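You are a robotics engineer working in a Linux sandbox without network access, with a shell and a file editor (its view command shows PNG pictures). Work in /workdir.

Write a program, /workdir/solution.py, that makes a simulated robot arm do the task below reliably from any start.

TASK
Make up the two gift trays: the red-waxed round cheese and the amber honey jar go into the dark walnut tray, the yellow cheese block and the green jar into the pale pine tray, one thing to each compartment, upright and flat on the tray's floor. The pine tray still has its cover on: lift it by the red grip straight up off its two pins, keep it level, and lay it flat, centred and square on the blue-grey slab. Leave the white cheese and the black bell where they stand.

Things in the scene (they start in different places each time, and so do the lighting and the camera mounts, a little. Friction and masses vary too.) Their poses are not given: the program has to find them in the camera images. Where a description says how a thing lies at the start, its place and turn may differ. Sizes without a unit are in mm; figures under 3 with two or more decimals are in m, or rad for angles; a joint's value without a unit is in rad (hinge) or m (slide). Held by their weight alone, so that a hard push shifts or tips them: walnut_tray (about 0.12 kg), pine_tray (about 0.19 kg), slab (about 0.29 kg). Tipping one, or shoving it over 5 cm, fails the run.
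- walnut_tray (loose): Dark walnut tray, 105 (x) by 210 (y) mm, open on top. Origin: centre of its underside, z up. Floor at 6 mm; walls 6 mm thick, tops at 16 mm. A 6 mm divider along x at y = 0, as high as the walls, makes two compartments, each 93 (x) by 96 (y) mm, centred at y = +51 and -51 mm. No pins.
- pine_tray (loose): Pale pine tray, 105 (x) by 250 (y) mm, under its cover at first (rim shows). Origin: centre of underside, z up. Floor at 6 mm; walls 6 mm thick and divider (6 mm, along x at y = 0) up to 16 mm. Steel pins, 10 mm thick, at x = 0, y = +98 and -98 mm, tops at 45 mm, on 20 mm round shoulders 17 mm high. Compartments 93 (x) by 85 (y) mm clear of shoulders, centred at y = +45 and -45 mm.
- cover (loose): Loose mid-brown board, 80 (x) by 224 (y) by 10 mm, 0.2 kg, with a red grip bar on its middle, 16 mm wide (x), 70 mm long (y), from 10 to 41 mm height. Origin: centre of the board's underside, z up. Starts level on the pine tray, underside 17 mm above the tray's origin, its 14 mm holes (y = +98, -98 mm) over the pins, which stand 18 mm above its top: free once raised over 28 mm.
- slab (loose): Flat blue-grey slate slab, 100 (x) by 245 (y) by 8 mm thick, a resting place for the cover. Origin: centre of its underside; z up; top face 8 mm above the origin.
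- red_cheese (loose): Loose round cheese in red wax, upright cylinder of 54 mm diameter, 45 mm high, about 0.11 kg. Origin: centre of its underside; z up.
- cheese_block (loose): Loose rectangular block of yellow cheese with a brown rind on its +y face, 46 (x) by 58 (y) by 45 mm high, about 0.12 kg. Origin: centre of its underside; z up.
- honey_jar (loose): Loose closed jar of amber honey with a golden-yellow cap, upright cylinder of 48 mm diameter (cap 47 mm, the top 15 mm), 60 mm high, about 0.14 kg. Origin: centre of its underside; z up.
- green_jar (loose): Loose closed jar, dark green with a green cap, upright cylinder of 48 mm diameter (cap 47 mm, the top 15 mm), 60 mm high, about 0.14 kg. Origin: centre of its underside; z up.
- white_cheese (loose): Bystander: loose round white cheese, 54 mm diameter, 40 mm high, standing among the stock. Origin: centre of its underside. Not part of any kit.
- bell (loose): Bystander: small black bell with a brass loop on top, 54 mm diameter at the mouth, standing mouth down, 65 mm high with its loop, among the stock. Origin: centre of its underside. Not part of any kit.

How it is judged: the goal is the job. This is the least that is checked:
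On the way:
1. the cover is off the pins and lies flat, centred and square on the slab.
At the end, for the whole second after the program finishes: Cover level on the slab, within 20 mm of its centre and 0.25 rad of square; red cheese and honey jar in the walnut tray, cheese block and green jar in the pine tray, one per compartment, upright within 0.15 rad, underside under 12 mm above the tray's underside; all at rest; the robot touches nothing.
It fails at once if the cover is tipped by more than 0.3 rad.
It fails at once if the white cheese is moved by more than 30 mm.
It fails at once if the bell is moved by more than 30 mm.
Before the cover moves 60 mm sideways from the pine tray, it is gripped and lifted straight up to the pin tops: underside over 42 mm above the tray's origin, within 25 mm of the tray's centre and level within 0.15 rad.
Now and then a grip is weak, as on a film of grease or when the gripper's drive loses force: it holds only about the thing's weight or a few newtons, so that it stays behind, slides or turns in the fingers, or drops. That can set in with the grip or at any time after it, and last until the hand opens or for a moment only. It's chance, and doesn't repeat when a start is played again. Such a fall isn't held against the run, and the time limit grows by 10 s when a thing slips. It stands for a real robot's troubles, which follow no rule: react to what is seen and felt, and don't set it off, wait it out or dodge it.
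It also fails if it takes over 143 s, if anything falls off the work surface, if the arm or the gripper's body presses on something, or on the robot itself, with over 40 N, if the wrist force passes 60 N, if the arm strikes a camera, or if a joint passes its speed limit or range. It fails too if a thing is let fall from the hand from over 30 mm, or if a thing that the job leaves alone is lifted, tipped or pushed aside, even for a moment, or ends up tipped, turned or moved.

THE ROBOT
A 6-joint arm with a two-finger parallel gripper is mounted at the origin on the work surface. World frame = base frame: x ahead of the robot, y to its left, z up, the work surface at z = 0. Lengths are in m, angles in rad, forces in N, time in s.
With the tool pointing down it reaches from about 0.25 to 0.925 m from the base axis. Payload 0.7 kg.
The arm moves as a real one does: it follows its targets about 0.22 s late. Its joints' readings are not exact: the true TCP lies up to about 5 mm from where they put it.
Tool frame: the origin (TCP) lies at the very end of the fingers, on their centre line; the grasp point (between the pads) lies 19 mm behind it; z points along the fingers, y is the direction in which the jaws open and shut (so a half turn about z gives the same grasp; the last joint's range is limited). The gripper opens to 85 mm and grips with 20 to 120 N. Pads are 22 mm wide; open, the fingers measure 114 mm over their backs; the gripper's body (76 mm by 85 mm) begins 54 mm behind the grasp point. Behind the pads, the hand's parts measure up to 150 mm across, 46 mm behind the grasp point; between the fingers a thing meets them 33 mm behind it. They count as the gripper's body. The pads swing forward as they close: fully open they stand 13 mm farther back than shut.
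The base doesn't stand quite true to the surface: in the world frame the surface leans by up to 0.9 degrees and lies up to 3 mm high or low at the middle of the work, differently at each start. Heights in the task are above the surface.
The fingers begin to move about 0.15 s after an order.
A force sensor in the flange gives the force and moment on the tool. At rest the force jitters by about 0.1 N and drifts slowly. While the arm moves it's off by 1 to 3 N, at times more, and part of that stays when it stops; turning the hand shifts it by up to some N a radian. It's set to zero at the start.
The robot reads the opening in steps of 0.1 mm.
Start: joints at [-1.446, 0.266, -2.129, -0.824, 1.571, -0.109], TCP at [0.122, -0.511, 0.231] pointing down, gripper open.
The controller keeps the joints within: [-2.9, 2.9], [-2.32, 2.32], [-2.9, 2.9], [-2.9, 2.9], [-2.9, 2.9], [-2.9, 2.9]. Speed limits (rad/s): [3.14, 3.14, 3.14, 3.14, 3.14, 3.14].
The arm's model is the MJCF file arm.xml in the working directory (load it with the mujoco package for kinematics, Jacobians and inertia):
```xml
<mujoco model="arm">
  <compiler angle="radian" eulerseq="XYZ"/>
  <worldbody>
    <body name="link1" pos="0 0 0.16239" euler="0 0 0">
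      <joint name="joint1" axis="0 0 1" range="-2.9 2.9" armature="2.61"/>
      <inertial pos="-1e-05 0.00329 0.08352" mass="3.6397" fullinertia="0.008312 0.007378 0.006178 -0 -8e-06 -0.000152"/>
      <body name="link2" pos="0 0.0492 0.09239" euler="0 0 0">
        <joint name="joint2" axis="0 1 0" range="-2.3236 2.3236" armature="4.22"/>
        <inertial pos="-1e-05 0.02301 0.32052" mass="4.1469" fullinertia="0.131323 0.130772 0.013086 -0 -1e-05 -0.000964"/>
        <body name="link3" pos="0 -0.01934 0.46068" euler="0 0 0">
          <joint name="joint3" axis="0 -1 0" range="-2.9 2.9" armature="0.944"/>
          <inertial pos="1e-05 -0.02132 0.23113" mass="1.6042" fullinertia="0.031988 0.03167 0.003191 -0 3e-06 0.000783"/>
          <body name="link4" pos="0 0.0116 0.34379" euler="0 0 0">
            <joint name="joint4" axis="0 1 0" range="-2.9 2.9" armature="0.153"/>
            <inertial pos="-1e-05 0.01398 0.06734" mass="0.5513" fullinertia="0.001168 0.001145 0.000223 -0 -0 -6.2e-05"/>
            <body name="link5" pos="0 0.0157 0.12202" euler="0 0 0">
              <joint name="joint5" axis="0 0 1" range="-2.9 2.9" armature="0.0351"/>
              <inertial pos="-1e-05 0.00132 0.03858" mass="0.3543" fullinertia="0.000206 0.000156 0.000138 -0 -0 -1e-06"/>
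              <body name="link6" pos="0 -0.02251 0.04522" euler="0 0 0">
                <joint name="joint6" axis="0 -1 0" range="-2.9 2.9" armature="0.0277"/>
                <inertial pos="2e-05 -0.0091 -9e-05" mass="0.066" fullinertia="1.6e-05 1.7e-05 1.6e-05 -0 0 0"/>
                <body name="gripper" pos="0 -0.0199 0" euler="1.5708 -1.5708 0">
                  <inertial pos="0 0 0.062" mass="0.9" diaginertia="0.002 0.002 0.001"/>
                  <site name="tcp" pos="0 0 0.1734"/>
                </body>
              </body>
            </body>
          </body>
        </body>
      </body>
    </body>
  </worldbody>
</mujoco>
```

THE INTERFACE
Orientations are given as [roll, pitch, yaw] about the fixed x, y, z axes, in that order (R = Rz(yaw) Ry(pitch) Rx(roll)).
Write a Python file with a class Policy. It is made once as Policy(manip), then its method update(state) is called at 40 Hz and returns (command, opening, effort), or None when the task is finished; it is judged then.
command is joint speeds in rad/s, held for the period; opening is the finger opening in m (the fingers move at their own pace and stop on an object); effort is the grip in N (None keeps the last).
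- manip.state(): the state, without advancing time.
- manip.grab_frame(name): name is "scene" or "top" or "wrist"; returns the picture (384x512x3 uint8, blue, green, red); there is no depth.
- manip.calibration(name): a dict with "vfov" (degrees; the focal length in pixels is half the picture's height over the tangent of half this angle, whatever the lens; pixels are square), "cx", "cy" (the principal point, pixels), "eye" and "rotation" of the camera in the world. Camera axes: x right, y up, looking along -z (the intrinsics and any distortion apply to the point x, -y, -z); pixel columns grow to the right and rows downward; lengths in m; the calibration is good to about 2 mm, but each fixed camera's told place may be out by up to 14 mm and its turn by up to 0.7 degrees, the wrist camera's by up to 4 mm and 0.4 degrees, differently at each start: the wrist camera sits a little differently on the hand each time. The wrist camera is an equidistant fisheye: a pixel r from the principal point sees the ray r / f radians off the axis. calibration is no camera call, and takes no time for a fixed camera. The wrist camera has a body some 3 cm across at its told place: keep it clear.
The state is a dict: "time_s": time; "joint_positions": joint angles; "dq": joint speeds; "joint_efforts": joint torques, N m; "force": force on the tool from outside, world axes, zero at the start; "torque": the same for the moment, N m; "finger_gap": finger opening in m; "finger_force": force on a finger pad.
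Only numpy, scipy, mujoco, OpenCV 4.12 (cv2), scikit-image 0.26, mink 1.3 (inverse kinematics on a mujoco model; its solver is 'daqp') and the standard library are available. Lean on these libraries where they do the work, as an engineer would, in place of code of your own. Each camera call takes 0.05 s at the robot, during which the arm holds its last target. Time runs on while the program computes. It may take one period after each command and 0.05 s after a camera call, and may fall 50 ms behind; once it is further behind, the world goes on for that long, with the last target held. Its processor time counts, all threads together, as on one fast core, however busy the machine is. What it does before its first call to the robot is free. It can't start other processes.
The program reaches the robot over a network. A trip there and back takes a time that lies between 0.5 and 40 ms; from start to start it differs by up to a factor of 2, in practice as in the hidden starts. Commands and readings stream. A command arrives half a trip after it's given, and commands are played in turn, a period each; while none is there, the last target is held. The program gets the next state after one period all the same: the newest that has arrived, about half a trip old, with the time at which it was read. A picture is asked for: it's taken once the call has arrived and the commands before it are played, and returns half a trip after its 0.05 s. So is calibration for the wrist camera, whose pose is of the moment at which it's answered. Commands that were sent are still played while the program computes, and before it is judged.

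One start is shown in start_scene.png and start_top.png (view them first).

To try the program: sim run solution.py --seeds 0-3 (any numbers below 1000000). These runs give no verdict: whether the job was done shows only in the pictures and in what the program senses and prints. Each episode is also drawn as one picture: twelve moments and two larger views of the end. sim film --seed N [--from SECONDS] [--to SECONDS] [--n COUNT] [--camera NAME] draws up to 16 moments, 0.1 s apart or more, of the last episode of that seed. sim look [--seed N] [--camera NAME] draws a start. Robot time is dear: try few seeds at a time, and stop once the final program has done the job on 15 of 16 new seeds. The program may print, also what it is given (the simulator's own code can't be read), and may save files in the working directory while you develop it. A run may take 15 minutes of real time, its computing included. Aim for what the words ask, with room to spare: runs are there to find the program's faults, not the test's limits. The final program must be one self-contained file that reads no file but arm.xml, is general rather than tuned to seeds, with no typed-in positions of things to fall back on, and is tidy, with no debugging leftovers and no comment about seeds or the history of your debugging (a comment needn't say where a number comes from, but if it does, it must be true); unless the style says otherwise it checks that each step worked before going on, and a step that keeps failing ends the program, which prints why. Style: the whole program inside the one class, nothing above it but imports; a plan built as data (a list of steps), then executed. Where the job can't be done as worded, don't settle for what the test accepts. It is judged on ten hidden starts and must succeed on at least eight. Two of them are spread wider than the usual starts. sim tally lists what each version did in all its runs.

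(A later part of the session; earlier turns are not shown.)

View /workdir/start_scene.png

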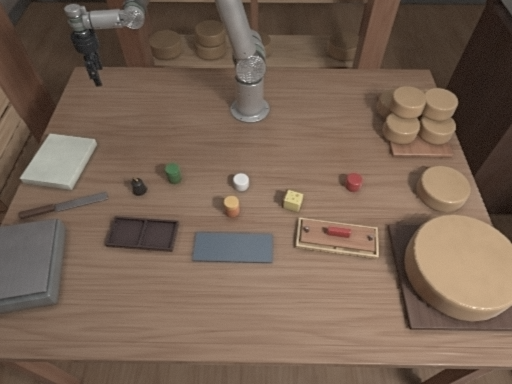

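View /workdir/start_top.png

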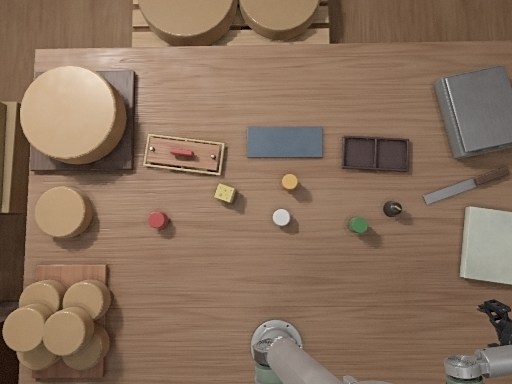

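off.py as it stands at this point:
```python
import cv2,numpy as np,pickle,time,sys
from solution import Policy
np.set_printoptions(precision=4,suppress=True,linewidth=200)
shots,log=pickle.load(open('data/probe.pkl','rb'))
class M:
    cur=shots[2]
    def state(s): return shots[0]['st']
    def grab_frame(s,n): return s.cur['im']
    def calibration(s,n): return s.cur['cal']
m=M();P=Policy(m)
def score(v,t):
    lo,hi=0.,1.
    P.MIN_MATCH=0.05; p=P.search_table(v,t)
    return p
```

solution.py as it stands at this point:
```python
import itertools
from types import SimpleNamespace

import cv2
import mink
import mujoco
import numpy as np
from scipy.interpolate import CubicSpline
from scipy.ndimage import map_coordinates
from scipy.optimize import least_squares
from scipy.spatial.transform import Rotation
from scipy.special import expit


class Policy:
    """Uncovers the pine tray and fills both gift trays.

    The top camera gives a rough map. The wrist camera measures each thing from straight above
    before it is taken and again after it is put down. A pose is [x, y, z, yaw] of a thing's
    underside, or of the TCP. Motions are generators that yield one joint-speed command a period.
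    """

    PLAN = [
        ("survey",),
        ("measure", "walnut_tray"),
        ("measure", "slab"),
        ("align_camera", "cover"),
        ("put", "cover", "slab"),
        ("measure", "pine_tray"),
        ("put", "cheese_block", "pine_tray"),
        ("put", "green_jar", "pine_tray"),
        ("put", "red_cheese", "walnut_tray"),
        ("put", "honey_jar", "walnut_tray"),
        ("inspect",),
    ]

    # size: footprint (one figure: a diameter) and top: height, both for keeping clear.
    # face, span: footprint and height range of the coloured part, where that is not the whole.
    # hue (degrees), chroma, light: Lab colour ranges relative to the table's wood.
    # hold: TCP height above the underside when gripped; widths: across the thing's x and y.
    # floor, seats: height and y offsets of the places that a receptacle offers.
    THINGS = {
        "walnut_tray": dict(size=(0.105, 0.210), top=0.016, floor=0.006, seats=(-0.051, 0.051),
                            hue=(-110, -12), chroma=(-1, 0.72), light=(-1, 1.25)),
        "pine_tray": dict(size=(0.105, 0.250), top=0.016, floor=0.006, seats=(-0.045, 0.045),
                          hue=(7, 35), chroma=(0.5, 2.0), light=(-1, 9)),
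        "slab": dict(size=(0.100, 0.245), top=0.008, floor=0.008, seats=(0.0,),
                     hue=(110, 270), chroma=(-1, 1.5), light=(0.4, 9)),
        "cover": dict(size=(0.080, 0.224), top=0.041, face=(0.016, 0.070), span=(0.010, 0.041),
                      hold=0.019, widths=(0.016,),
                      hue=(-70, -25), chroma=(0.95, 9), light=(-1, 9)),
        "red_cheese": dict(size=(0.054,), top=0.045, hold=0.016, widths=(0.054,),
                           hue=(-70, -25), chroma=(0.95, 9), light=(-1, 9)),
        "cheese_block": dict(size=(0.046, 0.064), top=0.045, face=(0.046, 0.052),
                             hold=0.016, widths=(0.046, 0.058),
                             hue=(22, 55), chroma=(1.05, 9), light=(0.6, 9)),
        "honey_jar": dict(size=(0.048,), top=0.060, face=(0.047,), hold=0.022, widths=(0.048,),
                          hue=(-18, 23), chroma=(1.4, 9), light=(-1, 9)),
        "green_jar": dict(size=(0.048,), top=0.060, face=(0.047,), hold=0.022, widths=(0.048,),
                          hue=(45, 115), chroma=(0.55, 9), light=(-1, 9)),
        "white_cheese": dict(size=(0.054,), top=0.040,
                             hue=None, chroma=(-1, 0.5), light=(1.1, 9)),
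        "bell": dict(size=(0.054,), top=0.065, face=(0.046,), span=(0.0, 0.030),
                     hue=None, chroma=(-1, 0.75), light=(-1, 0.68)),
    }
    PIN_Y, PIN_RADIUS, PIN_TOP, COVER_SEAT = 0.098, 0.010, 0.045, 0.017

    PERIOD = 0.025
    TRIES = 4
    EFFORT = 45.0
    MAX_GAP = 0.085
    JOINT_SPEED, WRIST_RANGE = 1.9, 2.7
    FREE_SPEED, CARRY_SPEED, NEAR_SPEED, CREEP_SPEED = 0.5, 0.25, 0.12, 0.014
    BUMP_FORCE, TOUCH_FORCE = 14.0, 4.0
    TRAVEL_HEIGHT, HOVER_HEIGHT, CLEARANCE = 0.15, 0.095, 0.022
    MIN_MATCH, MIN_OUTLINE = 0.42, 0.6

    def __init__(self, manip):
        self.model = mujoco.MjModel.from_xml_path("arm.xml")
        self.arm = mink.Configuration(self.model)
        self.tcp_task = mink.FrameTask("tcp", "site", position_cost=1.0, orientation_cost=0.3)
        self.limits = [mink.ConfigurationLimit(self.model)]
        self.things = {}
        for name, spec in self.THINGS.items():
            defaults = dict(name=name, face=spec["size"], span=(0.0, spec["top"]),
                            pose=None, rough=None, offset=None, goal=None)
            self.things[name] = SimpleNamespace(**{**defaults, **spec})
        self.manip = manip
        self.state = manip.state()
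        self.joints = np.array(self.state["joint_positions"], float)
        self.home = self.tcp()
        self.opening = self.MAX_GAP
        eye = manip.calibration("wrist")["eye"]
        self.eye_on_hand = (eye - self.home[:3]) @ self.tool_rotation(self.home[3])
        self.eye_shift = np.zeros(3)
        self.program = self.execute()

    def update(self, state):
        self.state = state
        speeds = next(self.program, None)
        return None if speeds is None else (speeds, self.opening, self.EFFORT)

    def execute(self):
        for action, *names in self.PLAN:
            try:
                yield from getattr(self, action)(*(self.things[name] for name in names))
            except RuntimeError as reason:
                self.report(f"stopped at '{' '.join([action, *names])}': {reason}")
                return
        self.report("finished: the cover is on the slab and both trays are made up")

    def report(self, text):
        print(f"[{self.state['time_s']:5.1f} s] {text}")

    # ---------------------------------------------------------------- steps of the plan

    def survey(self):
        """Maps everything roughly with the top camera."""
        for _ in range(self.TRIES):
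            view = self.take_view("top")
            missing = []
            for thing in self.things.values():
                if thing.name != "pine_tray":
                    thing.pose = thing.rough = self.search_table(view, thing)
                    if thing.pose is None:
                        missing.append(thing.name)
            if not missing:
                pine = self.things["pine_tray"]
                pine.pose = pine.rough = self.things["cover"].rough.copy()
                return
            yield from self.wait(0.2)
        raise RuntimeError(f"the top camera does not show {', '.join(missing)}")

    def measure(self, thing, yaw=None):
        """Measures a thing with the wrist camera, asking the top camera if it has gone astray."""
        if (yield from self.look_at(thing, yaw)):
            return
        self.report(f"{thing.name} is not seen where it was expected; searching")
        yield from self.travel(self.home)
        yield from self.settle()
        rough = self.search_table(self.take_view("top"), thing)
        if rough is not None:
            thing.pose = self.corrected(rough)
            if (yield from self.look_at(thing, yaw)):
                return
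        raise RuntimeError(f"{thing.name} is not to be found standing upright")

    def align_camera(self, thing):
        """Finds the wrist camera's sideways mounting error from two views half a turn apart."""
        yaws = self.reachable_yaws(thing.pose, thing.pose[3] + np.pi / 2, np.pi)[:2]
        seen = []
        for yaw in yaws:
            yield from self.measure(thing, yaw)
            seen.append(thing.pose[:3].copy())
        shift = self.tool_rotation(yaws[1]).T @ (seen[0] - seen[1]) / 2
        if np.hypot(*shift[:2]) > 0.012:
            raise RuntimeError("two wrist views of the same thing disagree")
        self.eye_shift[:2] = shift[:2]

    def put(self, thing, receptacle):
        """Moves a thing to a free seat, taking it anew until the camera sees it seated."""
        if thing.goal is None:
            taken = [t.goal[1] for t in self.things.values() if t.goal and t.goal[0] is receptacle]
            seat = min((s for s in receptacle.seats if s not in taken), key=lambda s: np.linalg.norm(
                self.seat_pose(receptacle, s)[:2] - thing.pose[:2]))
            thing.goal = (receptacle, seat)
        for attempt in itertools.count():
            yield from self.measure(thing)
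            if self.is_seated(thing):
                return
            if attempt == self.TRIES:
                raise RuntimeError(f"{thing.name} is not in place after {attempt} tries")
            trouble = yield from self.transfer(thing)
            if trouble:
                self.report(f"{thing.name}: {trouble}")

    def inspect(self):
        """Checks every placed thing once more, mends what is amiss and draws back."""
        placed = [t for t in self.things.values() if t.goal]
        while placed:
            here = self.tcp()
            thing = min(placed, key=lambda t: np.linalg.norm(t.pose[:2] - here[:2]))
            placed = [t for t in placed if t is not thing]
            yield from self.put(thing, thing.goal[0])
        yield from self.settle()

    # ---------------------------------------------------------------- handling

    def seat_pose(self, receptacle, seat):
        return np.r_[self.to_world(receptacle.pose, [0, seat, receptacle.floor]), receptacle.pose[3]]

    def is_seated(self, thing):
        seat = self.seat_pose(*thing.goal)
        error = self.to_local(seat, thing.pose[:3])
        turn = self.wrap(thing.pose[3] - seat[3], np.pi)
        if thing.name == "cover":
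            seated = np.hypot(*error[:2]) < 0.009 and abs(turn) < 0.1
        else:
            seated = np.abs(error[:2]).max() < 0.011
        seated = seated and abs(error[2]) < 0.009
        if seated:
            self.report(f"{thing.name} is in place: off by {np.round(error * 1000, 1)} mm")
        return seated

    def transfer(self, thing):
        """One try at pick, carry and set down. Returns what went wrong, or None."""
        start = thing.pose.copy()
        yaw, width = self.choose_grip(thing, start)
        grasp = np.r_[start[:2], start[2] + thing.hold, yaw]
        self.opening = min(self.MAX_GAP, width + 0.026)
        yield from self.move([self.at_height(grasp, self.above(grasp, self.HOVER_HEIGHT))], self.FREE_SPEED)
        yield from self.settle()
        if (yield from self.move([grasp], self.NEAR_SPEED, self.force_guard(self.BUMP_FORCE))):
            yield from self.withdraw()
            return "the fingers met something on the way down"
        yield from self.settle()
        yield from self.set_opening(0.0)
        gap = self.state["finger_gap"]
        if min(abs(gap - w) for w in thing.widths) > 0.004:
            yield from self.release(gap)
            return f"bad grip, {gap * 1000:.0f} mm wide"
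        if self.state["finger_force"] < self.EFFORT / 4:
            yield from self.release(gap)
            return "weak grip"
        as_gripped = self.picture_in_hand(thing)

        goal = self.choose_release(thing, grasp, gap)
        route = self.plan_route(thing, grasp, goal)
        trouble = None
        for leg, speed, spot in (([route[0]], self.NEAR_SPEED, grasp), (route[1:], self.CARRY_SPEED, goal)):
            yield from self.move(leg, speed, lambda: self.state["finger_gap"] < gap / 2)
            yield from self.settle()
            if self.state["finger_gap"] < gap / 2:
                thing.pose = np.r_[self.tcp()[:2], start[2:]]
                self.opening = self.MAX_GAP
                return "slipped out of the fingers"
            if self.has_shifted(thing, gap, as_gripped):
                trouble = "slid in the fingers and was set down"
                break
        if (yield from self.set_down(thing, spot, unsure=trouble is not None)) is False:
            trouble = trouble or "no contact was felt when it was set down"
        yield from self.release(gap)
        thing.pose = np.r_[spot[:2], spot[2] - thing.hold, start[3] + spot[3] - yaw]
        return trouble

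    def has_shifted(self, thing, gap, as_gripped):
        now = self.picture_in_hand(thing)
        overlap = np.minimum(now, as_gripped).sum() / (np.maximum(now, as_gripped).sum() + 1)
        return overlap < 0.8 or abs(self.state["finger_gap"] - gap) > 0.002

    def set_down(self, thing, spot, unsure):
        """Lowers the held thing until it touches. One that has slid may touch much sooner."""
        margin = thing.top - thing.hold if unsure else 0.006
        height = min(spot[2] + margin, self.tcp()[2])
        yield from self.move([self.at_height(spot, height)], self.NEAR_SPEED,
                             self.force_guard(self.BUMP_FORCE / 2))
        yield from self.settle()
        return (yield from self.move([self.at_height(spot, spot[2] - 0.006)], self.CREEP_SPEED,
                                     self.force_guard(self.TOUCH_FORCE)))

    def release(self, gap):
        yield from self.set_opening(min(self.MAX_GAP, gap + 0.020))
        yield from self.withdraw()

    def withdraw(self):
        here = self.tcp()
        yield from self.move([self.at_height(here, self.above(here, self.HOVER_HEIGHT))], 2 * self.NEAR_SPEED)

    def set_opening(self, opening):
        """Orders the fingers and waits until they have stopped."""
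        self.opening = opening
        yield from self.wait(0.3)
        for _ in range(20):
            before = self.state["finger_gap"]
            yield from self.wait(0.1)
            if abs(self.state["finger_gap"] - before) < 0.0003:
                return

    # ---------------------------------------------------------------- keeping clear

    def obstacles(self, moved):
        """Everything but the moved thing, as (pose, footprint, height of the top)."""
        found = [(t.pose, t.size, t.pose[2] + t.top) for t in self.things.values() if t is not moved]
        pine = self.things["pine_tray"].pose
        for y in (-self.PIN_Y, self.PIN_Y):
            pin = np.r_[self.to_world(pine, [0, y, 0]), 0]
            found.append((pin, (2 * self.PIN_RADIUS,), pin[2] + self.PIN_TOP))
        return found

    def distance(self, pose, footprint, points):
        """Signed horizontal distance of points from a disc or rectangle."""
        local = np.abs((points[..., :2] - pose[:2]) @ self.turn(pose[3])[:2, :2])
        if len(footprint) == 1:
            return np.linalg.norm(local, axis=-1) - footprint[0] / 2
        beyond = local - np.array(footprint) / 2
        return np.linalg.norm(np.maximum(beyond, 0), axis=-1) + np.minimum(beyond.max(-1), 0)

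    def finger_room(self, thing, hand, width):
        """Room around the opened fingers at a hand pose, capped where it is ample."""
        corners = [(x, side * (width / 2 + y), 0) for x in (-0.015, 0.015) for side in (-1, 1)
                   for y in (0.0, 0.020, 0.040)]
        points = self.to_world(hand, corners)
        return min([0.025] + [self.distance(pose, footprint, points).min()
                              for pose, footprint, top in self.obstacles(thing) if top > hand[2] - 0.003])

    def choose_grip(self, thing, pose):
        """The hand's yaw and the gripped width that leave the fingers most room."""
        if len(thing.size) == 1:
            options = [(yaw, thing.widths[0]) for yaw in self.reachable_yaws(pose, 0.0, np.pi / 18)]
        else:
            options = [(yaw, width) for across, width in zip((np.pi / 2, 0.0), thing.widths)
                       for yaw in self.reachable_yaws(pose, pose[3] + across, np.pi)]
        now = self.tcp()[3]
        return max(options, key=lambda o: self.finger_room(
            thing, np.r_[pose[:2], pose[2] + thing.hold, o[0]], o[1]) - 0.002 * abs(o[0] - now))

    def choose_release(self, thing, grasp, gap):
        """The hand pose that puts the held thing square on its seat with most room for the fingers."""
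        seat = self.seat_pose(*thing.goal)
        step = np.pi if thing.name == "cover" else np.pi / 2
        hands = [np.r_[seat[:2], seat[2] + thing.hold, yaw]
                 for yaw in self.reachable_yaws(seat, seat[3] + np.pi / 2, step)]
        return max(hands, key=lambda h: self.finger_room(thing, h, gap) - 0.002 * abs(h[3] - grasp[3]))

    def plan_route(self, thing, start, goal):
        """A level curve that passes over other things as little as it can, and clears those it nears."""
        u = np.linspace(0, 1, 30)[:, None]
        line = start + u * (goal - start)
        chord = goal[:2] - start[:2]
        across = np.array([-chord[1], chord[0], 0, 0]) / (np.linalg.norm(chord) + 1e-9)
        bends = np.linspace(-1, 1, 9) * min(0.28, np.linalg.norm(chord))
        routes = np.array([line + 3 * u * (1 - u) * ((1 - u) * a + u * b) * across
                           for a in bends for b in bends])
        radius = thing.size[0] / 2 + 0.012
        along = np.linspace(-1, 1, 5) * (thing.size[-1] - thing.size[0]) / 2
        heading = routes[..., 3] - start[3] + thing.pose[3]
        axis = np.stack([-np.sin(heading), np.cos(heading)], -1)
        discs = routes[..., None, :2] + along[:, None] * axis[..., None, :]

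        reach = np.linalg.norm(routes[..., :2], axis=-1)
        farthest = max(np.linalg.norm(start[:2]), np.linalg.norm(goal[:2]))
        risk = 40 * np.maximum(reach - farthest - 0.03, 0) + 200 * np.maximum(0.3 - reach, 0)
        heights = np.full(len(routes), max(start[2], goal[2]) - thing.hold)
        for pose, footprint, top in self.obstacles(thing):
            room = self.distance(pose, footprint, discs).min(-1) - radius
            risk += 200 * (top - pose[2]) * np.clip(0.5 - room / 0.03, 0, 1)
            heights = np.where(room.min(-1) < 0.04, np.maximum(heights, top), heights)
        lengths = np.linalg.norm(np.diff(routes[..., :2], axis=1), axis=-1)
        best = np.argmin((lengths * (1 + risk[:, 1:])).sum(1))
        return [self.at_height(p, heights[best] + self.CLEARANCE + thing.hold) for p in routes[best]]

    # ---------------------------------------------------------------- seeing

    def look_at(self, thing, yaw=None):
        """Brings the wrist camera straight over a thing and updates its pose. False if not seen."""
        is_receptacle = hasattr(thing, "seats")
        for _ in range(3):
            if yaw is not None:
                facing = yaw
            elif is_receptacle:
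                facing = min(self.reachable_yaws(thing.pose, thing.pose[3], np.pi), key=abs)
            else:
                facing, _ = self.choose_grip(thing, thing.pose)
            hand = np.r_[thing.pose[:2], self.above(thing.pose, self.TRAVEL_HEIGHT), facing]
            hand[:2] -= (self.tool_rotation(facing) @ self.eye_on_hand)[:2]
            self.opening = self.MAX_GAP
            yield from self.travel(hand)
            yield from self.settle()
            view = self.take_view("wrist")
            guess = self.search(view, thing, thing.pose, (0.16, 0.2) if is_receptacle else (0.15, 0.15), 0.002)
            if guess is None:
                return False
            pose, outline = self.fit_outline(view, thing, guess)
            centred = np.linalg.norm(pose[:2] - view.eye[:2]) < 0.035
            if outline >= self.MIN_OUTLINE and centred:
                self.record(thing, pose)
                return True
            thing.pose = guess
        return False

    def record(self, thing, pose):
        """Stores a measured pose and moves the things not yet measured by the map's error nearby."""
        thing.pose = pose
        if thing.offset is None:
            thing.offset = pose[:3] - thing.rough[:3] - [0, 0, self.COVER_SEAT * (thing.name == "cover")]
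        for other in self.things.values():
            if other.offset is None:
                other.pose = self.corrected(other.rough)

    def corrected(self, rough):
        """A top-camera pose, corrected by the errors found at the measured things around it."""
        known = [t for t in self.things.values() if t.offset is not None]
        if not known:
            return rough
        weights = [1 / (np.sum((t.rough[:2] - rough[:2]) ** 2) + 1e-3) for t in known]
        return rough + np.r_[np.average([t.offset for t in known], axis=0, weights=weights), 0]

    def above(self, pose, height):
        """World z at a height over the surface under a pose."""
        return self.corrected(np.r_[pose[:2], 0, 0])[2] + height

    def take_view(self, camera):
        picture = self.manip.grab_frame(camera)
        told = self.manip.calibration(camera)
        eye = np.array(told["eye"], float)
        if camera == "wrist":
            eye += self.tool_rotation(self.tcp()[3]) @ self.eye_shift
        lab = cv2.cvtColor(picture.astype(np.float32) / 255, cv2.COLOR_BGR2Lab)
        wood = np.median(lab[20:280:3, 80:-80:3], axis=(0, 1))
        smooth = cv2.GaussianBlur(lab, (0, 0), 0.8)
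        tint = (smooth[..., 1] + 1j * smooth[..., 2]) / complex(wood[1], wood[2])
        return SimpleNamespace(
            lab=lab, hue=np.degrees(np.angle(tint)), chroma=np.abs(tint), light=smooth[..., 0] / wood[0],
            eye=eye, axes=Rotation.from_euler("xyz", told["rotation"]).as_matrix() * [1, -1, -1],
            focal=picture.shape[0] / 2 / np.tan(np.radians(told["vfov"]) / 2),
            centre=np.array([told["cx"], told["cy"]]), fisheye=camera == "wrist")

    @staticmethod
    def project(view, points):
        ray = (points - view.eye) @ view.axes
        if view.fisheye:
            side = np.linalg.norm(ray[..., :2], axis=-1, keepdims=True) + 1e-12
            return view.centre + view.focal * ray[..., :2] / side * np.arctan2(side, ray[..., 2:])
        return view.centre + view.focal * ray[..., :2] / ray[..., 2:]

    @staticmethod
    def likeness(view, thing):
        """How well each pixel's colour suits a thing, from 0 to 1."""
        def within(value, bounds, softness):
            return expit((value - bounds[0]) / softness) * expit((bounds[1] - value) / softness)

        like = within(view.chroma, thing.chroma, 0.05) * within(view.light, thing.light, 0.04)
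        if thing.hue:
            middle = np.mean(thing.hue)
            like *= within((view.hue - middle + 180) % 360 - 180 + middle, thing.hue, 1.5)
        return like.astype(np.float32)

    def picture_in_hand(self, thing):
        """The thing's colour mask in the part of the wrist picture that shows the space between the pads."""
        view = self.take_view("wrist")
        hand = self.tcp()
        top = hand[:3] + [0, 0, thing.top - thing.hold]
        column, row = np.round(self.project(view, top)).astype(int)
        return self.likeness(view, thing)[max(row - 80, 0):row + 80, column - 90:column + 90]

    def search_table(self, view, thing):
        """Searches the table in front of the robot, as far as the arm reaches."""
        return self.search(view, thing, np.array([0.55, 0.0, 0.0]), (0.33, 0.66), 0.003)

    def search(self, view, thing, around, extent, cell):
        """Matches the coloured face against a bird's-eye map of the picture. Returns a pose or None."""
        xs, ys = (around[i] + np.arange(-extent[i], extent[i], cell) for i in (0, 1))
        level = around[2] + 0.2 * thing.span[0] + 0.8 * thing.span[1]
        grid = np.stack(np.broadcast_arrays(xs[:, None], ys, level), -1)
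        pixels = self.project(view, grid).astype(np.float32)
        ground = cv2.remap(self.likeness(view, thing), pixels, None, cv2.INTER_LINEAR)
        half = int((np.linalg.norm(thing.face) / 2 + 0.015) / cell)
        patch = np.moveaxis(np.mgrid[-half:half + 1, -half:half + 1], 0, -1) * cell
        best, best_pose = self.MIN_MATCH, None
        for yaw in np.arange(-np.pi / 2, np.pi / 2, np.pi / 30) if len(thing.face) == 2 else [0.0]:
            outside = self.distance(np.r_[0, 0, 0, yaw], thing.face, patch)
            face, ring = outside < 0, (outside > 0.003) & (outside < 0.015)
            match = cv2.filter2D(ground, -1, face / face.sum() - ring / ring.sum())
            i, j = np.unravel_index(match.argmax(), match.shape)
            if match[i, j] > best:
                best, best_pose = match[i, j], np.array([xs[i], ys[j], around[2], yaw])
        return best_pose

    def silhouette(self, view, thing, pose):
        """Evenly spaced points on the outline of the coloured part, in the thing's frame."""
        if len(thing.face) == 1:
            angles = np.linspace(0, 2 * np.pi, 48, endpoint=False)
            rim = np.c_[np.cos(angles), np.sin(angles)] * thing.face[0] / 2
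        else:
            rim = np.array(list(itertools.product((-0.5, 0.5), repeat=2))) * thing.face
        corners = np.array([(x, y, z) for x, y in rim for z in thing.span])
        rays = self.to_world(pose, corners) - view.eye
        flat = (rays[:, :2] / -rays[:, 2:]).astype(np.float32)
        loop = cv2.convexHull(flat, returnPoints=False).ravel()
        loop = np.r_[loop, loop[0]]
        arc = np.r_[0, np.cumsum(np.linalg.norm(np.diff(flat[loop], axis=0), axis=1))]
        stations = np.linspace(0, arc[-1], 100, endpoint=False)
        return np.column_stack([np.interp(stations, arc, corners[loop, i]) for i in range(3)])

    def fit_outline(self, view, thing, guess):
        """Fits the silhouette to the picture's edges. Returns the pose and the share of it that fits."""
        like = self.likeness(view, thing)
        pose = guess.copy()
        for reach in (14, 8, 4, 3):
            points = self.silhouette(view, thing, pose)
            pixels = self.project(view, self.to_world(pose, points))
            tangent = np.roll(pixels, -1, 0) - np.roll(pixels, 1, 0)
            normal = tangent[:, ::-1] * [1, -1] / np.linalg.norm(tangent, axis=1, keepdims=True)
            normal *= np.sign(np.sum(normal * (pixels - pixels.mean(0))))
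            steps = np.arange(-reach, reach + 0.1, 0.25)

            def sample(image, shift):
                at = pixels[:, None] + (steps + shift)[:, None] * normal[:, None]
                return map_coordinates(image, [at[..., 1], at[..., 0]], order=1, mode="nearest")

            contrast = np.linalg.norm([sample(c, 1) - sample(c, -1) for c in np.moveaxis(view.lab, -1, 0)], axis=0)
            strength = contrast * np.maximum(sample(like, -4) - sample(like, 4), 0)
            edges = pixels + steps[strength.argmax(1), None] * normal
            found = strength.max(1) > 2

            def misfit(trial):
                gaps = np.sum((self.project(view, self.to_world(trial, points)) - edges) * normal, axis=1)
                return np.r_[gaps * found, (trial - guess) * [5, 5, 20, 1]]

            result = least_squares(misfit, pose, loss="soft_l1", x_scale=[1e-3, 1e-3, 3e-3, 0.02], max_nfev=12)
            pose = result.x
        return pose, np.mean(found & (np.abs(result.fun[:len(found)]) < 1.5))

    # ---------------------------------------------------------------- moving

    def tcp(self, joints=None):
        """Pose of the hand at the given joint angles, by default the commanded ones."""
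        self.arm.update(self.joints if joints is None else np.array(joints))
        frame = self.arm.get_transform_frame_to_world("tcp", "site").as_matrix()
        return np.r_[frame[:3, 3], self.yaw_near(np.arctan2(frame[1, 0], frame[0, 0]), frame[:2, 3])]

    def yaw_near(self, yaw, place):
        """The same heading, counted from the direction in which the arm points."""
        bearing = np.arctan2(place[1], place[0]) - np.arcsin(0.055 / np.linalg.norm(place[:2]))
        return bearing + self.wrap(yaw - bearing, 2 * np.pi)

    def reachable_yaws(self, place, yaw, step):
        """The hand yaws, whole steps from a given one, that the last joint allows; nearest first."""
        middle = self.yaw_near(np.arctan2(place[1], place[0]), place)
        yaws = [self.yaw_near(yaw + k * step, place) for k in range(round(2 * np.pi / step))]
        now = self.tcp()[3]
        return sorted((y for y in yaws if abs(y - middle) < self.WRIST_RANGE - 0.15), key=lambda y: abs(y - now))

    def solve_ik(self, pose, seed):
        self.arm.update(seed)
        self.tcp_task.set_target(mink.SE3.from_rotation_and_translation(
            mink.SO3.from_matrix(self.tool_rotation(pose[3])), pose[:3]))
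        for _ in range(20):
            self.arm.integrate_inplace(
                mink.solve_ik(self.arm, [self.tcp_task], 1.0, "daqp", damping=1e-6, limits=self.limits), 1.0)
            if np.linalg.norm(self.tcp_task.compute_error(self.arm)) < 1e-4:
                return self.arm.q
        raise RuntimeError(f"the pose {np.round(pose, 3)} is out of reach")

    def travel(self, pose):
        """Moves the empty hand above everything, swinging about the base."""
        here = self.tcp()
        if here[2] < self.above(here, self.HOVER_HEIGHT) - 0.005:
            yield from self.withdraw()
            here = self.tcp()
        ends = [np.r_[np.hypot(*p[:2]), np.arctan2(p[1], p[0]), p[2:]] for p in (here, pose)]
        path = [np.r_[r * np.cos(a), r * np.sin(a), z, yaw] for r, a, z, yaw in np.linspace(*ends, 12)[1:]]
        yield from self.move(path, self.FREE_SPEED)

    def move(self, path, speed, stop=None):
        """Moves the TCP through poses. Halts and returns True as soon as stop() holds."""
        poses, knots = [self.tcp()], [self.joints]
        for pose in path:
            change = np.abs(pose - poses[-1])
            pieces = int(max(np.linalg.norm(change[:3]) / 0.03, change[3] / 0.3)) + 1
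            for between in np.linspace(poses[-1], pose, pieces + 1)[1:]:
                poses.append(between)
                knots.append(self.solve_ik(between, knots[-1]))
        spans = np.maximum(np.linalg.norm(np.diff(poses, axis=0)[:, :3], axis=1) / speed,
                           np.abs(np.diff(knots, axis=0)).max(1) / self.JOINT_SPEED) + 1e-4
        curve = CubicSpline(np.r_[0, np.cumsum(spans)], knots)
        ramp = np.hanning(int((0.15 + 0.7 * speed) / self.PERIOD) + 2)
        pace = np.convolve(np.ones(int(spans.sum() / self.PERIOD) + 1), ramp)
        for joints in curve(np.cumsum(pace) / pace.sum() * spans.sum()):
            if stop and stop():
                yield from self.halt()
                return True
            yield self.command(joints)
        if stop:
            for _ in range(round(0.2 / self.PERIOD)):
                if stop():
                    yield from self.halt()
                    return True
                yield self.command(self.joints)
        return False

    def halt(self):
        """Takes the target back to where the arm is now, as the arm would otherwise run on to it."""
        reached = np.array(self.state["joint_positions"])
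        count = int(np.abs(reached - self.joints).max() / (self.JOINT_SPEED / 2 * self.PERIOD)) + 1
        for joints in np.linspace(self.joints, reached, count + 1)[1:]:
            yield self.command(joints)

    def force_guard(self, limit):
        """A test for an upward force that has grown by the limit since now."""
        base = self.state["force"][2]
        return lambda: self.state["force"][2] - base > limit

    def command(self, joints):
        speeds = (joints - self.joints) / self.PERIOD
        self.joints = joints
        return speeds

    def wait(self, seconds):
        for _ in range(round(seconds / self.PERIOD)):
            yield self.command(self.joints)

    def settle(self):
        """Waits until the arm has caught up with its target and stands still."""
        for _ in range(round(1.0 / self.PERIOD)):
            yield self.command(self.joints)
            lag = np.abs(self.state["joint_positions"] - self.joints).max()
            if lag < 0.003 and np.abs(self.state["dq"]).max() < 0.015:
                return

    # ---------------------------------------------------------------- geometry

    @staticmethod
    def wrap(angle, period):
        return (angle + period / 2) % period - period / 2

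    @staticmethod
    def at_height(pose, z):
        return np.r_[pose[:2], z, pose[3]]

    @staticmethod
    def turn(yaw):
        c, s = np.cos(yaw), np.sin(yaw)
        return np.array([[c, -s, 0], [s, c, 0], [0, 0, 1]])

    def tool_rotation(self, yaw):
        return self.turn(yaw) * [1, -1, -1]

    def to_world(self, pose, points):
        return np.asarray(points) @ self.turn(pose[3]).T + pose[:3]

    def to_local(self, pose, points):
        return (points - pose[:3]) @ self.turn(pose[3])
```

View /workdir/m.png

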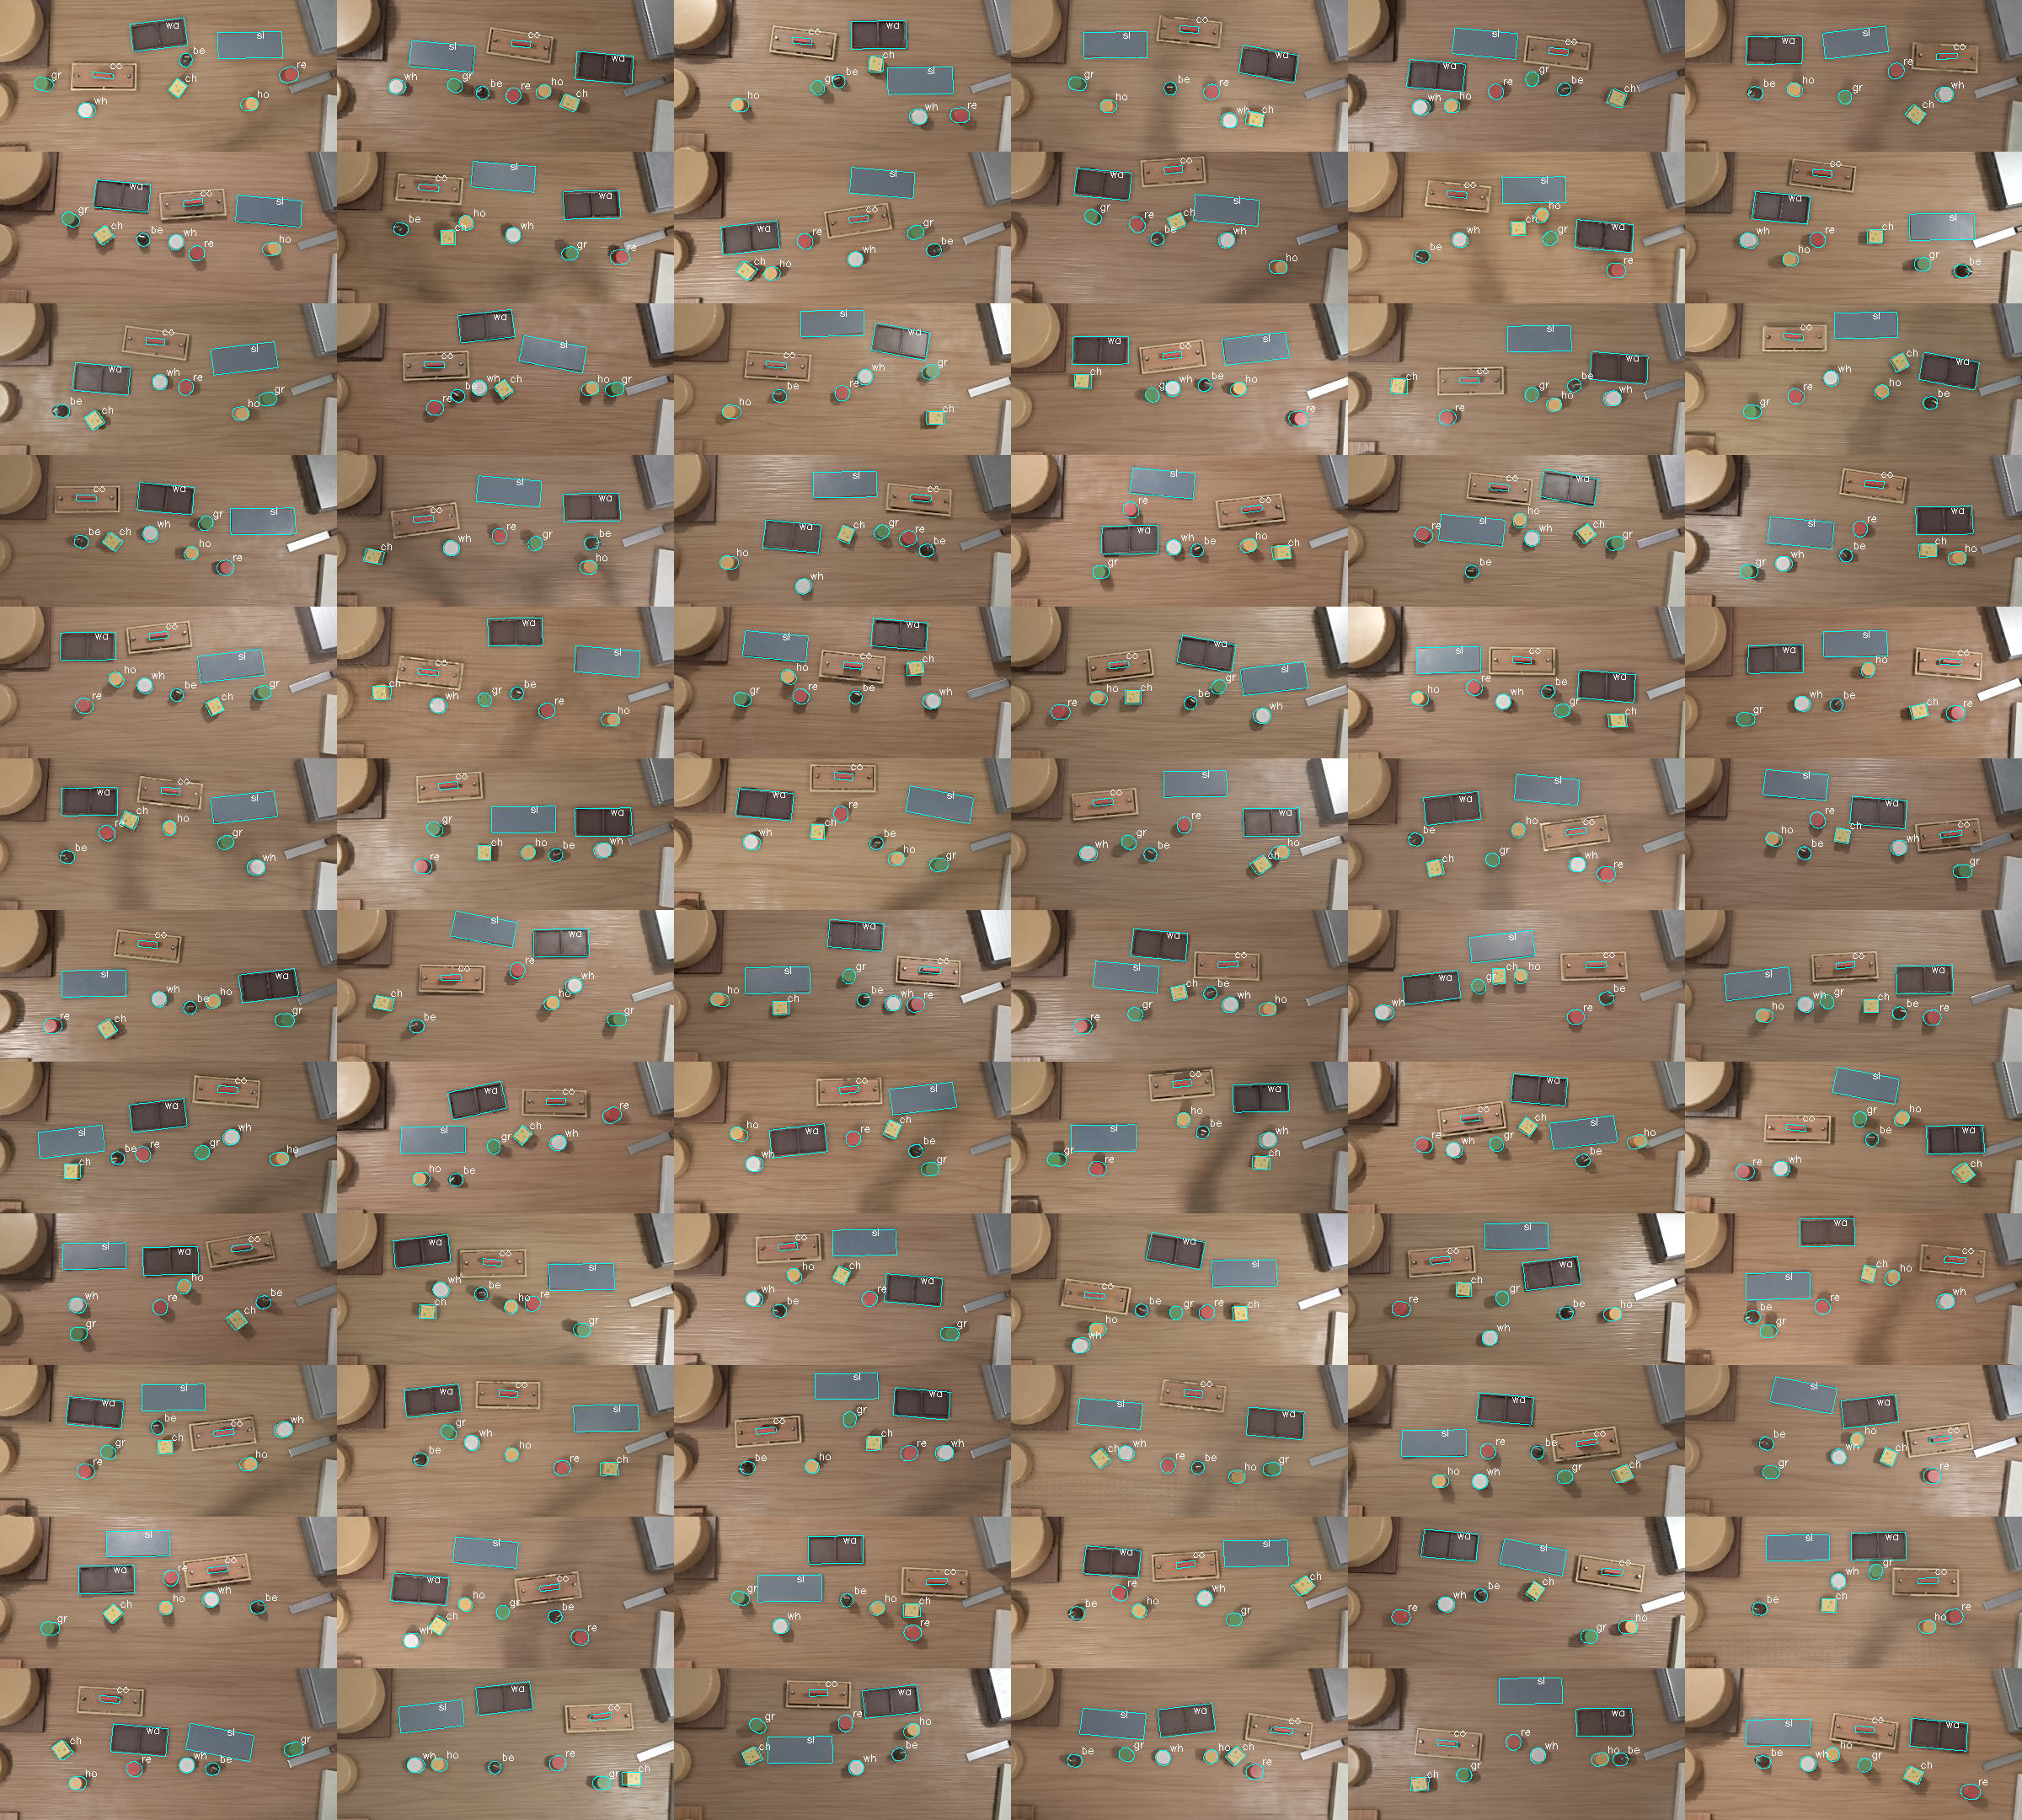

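```bash
cd /workdir; cat > t2.py <<'E'
from off import *
C={};Wd=[]
for s in range(1,73):
    im=cv2.imread(f'data/top/look_{s}.png'); m.cur=dict(im=im.copy(),cal=shots[0]['cal'])
    v=P.take_view('top'); w=np.median(v.lab[20:280:3, 80:-80:3], axis=(0, 1)); Wd.append([np.degrees(np.arctan2(w[2],w[1])),np.hypot(w[1],w[2]),w[0]])
    for n in ('cheese_block','honey_jar','red_cheese','cover','walnut_tray','green_jar'):
        t=P.things[n];p=P.search_table(v,t)
        c=P.project(v,p[:3]+[0,0,t.top]).round().astype(int); l=np.median(v.lab[c[1]-1:c[1]+2,c[0]-3:c[0]+4],axis=(0,1))
        C.setdefault(n,[]).append([np.degrees(np.arctan2(l[2],l[1])),np.hypot(l[1],l[2]),l[0]])
C['wood']=Wd
for k in C: print(k,np.percentile(C[k],[0,5,50,95,100],axis=0).T.round(1).tolist(), np.corrcoef(np.array(C[k])[:,0],np.array(Wd)[:,0])[0,1])
for s in shots:
    m.cur=s;v=P.take_view(s['name']);w=np.median(v.lab[20:280:3, 80:-80:3], axis=(0, 1));print(s['name'],np.degrees(np.arctan2(w[2],w[1])),np.hypot(w[1],w[2]),w[0])
E
python3 t2.py
```

```text
cheese_block [[93.5, 94.6, 96.0, 97.5, 99.0], [27.4, 30.8, 33.8, 35.7, 37.5], [61.6, 68.8, 76.3, 83.6, 88.4]] 0.3216976030990029
honey_jar [[79.1, 80.2, 81.4, 82.6, 83.8], [29.4, 30.7, 35.3, 38.3, 39.8], [57.9, 62.6, 70.6, 77.9, 79.4]] 0.2847099801473905
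red_cheese [[22.8, 24.1, 26.4, 28.0, 30.1], [25.6, 27.4, 39.0, 43.5, 46.6], [41.1, 42.3, 49.3, 62.4, 72.4]] 0.13020516420034736
cover [[26.9, 27.3, 29.1, 31.4, 32.9], [27.7, 30.8, 35.9, 41.0, 41.7], [39.5, 43.4, 49.7, 58.3, 65.4]] 0.01684845552346713
walnut_tray [[20.4, 23.0, 30.6, 40.9, 50.9], [3.1, 4.5, 6.2, 7.5, 8.8], [18.2, 21.9, 30.2, 39.2, 51.3]] 0.09084239788406881
green_jar [[138.8, 139.7, 143.0, 143.9, 144.2], [23.7, 26.3, 31.5, 35.9, 37.7], [45.1, 48.5, 53.2, 60.8, 67.5]] 0.23443476416604472
wood [[61.6, 62.3, 66.7, 71.9, 74.1], [15.8, 16.2, 18.1, 20.9, 22.7], [46.8, 47.4, 52.1, 55.9, 56.7]] 1.0
top 68.26345 20.50484 54.84619
scene 69.49969 13.161649 45.52002
wrist 64.32718 23.3348 51.52588
wrist 64.72128 22.72278 50.39673
top 68.337395 20.359812 55.041504
scene 69.64367 13.116003 46.243286
wrist 64.98776 23.207727 52.34375
top 68.23993 20.104427 54.84619
scene 69.523476 13.176286 45.843506
wrist 64.720215 21.80715 51.434326
top 68.15743 20.200176 54.15039
scene 69.52429 13.042786 45.217896
wrist 64.74402 21.71649 51.553345
top 68.02549 20.168346 54.60205
scene 69.42782 12.984253 45.117188
wrist 64.73186 23.46376 52.215576
top 68.14929 20.234997 55.114746
scene 69.59608 13.086709 44.91272
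wrist 64.62666 23.51874 51.82495
top 68.07522 20.211824 55.05371
scene 69.52429 13.042786 44.7937
wrist 64.74749 23.184326 52.30713
top 68.09979 20.191496 55.05371
scene 69.564644 13.022685 44.84253
wrist 65.10734 23.943113 54.87671
```

```bash
cd /workdir; python3 - <<'E'
s=open('solution.py').read()
for a,b in [("hue=(-110, -12)","hue=(-40, 55)"),("hue=(7, 35)","hue=(74, 100)"),("hue=(110, 270)","hue=(180, 335)"),("hue=(-70, -25)","hue=(0, 43)"),("hue=(22, 55)","hue=(88, 120)"),("hue=(-18, 23), chroma=(1.4, 9)","hue=(48, 89), chroma=(1.38, 9)"),("hue=(45, 115)","hue=(112, 180)"),
("    # hue (degrees), chroma, light: Lab colour ranges relative to the table's wood.","    # hue, chroma, light: Lab colour ranges; hue in degrees, the others as multiples of the table's."),
("tint = (smooth[..., 1] + 1j * smooth[..., 2]) / complex(wood[1], wood[2])","tint = smooth[..., 1] + 1j * smooth[..., 2]"),
("hue=np.degrees(np.angle(tint)), chroma=np.abs(tint), light=smooth[..., 0] / wood[0],","hue=np.angle(tint, deg=True),\n            chroma=np.abs(tint) / np.hypot(*wood[1:]), light=smooth[..., 0] / wood[0],"),
("face / face.sum() - ring / ring.sum())","np.float32(face / face.sum() - ring / ring.sum()))"),
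]:
    assert a in s,a; s=s.replace(a,b)
open('solution.py','w').write(s)
E
cat > wrap.txt <<'E'


import pickle,time,os
Base=Policy
class Policy(Base):
    def __init__(s,manip):
        s.shots=[];s.log=[];s.ev=[]
        class M:
            def state(_): return manip.state()
            def grab_frame(_,n):
                im=manip.grab_frame(n); s.shots.append(dict(name=n,im=im,st=s.state,fits=[])); return im
            def calibration(_,n):
                c=manip.calibration(n)
                if s.shots: s.shots[-1]['cal']=c; s.shots[-1]['shift']=s.eye_shift.copy(); s.shots[-1]['q']=s.joints.copy()
                return c
        Base.__init__(s,M())
    def fit_outline(s,view,thing,guess,*a,**k):
        r=Base.fit_outline(s,view,thing,guess,*a,**k)
        s.shots[-1]['fits'].append((thing.name,guess,r))
        s.report(f"   fit {thing.name} {np.round(r[0],4)} q={r[1]:.2f} was {np.round(thing.pose,3)}")
        return r
    def has_shifted(s,thing,gap,a):
        r=Base.has_shifted(s,thing,gap,a); s.report(f"   shifted={r} gap {gap:.4f}->{s.state['finger_gap']:.4f} F={s.state['finger_force']:.1f}"); return r
    def set_down(s,thing,spot,*a,**k):
        r=yield from Base.set_down(s,thing,spot,*a,**k); s.report(f"   touch {r} dz={1000*(s.tcp()[2]-spot[2]):.1f}"); return r
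    def update(s,st):
        r=Base.update(s,st); s.log.append((st,s.joints.copy(),s.opening))
        if r is None:
            print('shift',s.eye_shift)
            n=len([f for f in os.listdir('data') if f.startswith('run')])
            pickle.dump((s.shots,s.log),open(f'data/run{n}.pkl','wb')); print('saved',n)
        return r
E
cat solution.py wrap.txt > dev.py; sim run dev.py --seeds 0
```

```text
seed 0: ran (145.74 s, 4.85 s of it while the program computed)
  peaks (forces smoothed over 0.04 s; joint_speed as a share of its limit): {'wrist_N': 32.44, 'joint_speed': 0.59}
  printed:
    [  4.7 s]    fit walnut_tray [ 0.6198  0.3059  0.0063 -0.1357] q=0.85 was [ 0.634  0.303  0.    -0.105]
    [  7.3 s]    fit slab [ 0.6013 -0.3442 -0.0029 -0.1402] q=0.96 was [ 0.59  -0.345  0.006 -0.209]
    [  9.7 s]    fit cover [0.5724 0.0011 0.0084 0.0718] q=0.92 was [ 0.574 -0.003  0.002  0.105]
    [ 12.8 s]    fit cover [ 0.573  -0.0052  0.0084  0.0701] q=0.92 was [0.572 0.001 0.008 0.072]
    [ 14.1 s]    fit cover [ 0.572  -0.0013  0.0088  0.0784] q=0.93 was [ 0.573 -0.005  0.008  0.07 ]
    [ 18.2 s]    shifted=False gap 0.0154->0.0154 F=44.9
    [ 20.9 s]    shifted=False gap 0.0154->0.0154 F=44.9
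    [ 23.3 s]    touch False dz=-6.0
    [ 24.5 s] cover: no contact was felt when it was set down
    [ 25.6 s]    fit cover [ 0.6018 -0.3443 -0.0038 -0.1384] q=0.90 was [ 0.601 -0.344  0.005 -0.14 ]
    [ 25.6 s] cover is in place: off by [ 0.5 -0.1 -8.9] mm
    [ 27.8 s]    fit pine_tray [ 5.734e-01 -4.000e-04  4.000e-03  7.630e-02] q=1.00 was [ 0.572  0.001 -0.008  0.105]
    [ 29.9 s]    fit cheese_block [ 0.4355 -0.2553 -0.0033  0.5405] q=1.00 was [ 0.429 -0.25  -0.002  0.524]
    [ 34.5 s]    shifted=False gap 0.0573->0.0573 F=48.5
    [ 37.1 s]    shifted=True gap 0.0573->0.0573 F=48.5
    [ 41.0 s]    touch True dz=-4.6
    [ 42.1 s] cheese_block: slid in the fingers and was set down
    [ 43.2 s]    fit cheese_block [ 0.5741 -0.0462  0.0016 -1.5045] q=1.00 was [ 0.577 -0.045  0.01   1.647]
    [ 43.2 s] cheese_block is in place: off by [-2.8 -0.7 -8.4] mm
    [ 45.1 s]    fit green_jar [ 0.4258  0.1224  0.0011 -0.1042] q=0.98 was [ 0.426  0.125 -0.001  0.   ]
    [ 49.6 s]    shifted=False gap 0.0464->0.0464 F=46.3
    [ 51.2 s]    shifted=False gap 0.0464->0.0464 F=46.3
    [ 53.5 s]    touch True dz=-2.9
    [ 55.6 s]    fit green_jar [ 0.572   0.0428  0.0072 -0.2041] q=0.99 was [0.57  0.044 0.01  0.67 ]
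    [ 55.6 s] green_jar is in place: off by [ 1.9 -1.8 -2.8] mm
    [ 57.3 s]    fit red_cheese [ 0.4524  0.0146 -0.0116 -0.1662] q=0.87 was [ 0.451  0.016 -0.001  0.   ]
    [ 62.2 s]    shifted=False gap 0.0524->0.0524 F=47.2
    [ 65.3 s]    shifted=False gap 0.0524->0.0524 F=47.2
    [ 67.9 s]    touch False dz=-6.0
    [ 69.0 s] red_cheese: no contact was felt when it was set down
    [ 70.1 s]    fit red_cheese [ 0.6149  0.2522  0.0128 -0.0332] q=1.00 was [ 0.613  0.255  0.012 -0.651]
    [ 70.1 s] red_cheese is in place: off by [ 2.4 -2.9  0.5] mm
    [ 72.2 s]    fit honey_jar [ 0.4469 -0.1386 -0.0021 -0.15  ] q=1.00 was [ 0.445 -0.135 -0.004  0.   ]
    [ 76.9 s]    shifted=False gap 0.0465->0.0465 F=46.2
    [ 80.5 s]    shifted=True gap 0.0465->0.0465 F=46.2
    [ 85.0 s]    touch True dz=-4.0
    [ 86.1 s] honey_jar: slid in the fingers and was set down
    [ 87.2 s]    fit honey_jar [ 0.6278  0.3588  0.0081 -0.0809] q=1.00 was [ 0.627  0.356  0.012 -1.682]
    [ 87.2 s] honey_jar is in place: off by [ 0.7  2.5 -4.2] mm
    [ 88.4 s]    fit honey_jar [0.6278 0.3581 0.0075 0.0406] q=1.00 was [ 0.628  0.359  0.008 -0.081]
    [ 88.4 s] honey_jar is in place: off by [ 0.8  1.8 -4.8] mm
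    [ 89.7 s]    fit red_cheese [ 0.6142  0.2504  0.0045 -0.0396] q=1.00 was [ 0.615  0.252  0.013 -0.033]
    [ 89.7 s] red_cheese is in place: off by [ 1.9 -4.7 -7.7] mm
    [ 91.2 s]    fit green_jar [ 0.5716  0.0411  0.0046 -0.1804] q=0.96 was [ 0.572  0.043  0.007 -0.204]
    [ 91.2 s] green_jar is in place: off by [ 1.3 -3.5 -5.4] mm
    [ 92.6 s]    fit cheese_block [ 5.7450e-01 -4.7200e-02  8.0000e-04 -1.4916e+00] q=1.00 was [ 0.574 -0.046  0.002 -1.505]
    [ 97.2 s]    shifted=False gap 0.0574->0.0574 F=49.5
    [ 98.1 s]    shifted=True gap 0.0574->0.0573 F=55.2
    [102.2 s]    touch False dz=-6.0
    [103.3 s] cheese_block: slid in the fingers and was set down
    [104.4 s]    fit cheese_block [ 5.7410e-01 -4.5300e-02  1.1000e-03 -1.4937e+00] q=1.00 was [ 0.577 -0.045  0.01  -1.494]
    [104.4 s] cheese_block is in place: off by [-2.7  0.2 -8.9] mm
    [106.2 s]    fit cover [ 0.6011 -0.3463 -0.0074 -0.1481] q=0.81 was [ 0.602 -0.344 -0.004 -0.138]
    [110.5 s]    shifted=True gap 0.0154->0.0154 F=46.2
    [113.0 s]    touch True dz=4.8
    [114.2 s] cover: slid in the fingers and was set down
    [115.2 s]    fit cover [ 0.6016 -0.3466 -0.0079 -0.1532] q=0.93 was [ 0.601 -0.346 -0.007 -0.148]
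    [120.2 s]    shifted=True gap 0.0154->0.0154 F=46.7
    [122.7 s]    touch True dz=5.2
    [123.9 s] cover: slid in the fingers and was set down
    [124.9 s]    fit cover [ 0.6018 -0.348  -0.0075 -0.1509] q=0.95 was [ 0.602 -0.347 -0.008 -0.153]
    [129.4 s]    shifted=True gap 0.0154->0.0154 F=46.3
    [131.9 s]    touch True dz=4.8
    [133.1 s] cover: slid in the fingers and was set down
    [134.1 s]    fit cover [ 0.602  -0.3493 -0.0082 -0.1499] q=0.95 was [ 0.602 -0.348 -0.008 -0.151]
    [139.2 s]    shifted=True gap 0.0160->0.0152 F=49.8
    [141.5 s]    touch True dz=7.1
    [142.7 s] cover: slid in the fingers and was set down
    [143.7 s]    fit cover [ 0.603  -0.3511 -0.0081 -0.1563] q=0.93 was [ 0.602 -0.349 -0.008 -0.15 ]
    [143.7 s] stopped at 'inspect': cover is not in place after 4 tries
    shift [3.18231018e-03 2.45712147e-05 0.00000000e+00]
    saved 0
seed 0 drawn, picture: /workdir/pics/film_2_0.png
1 run
```

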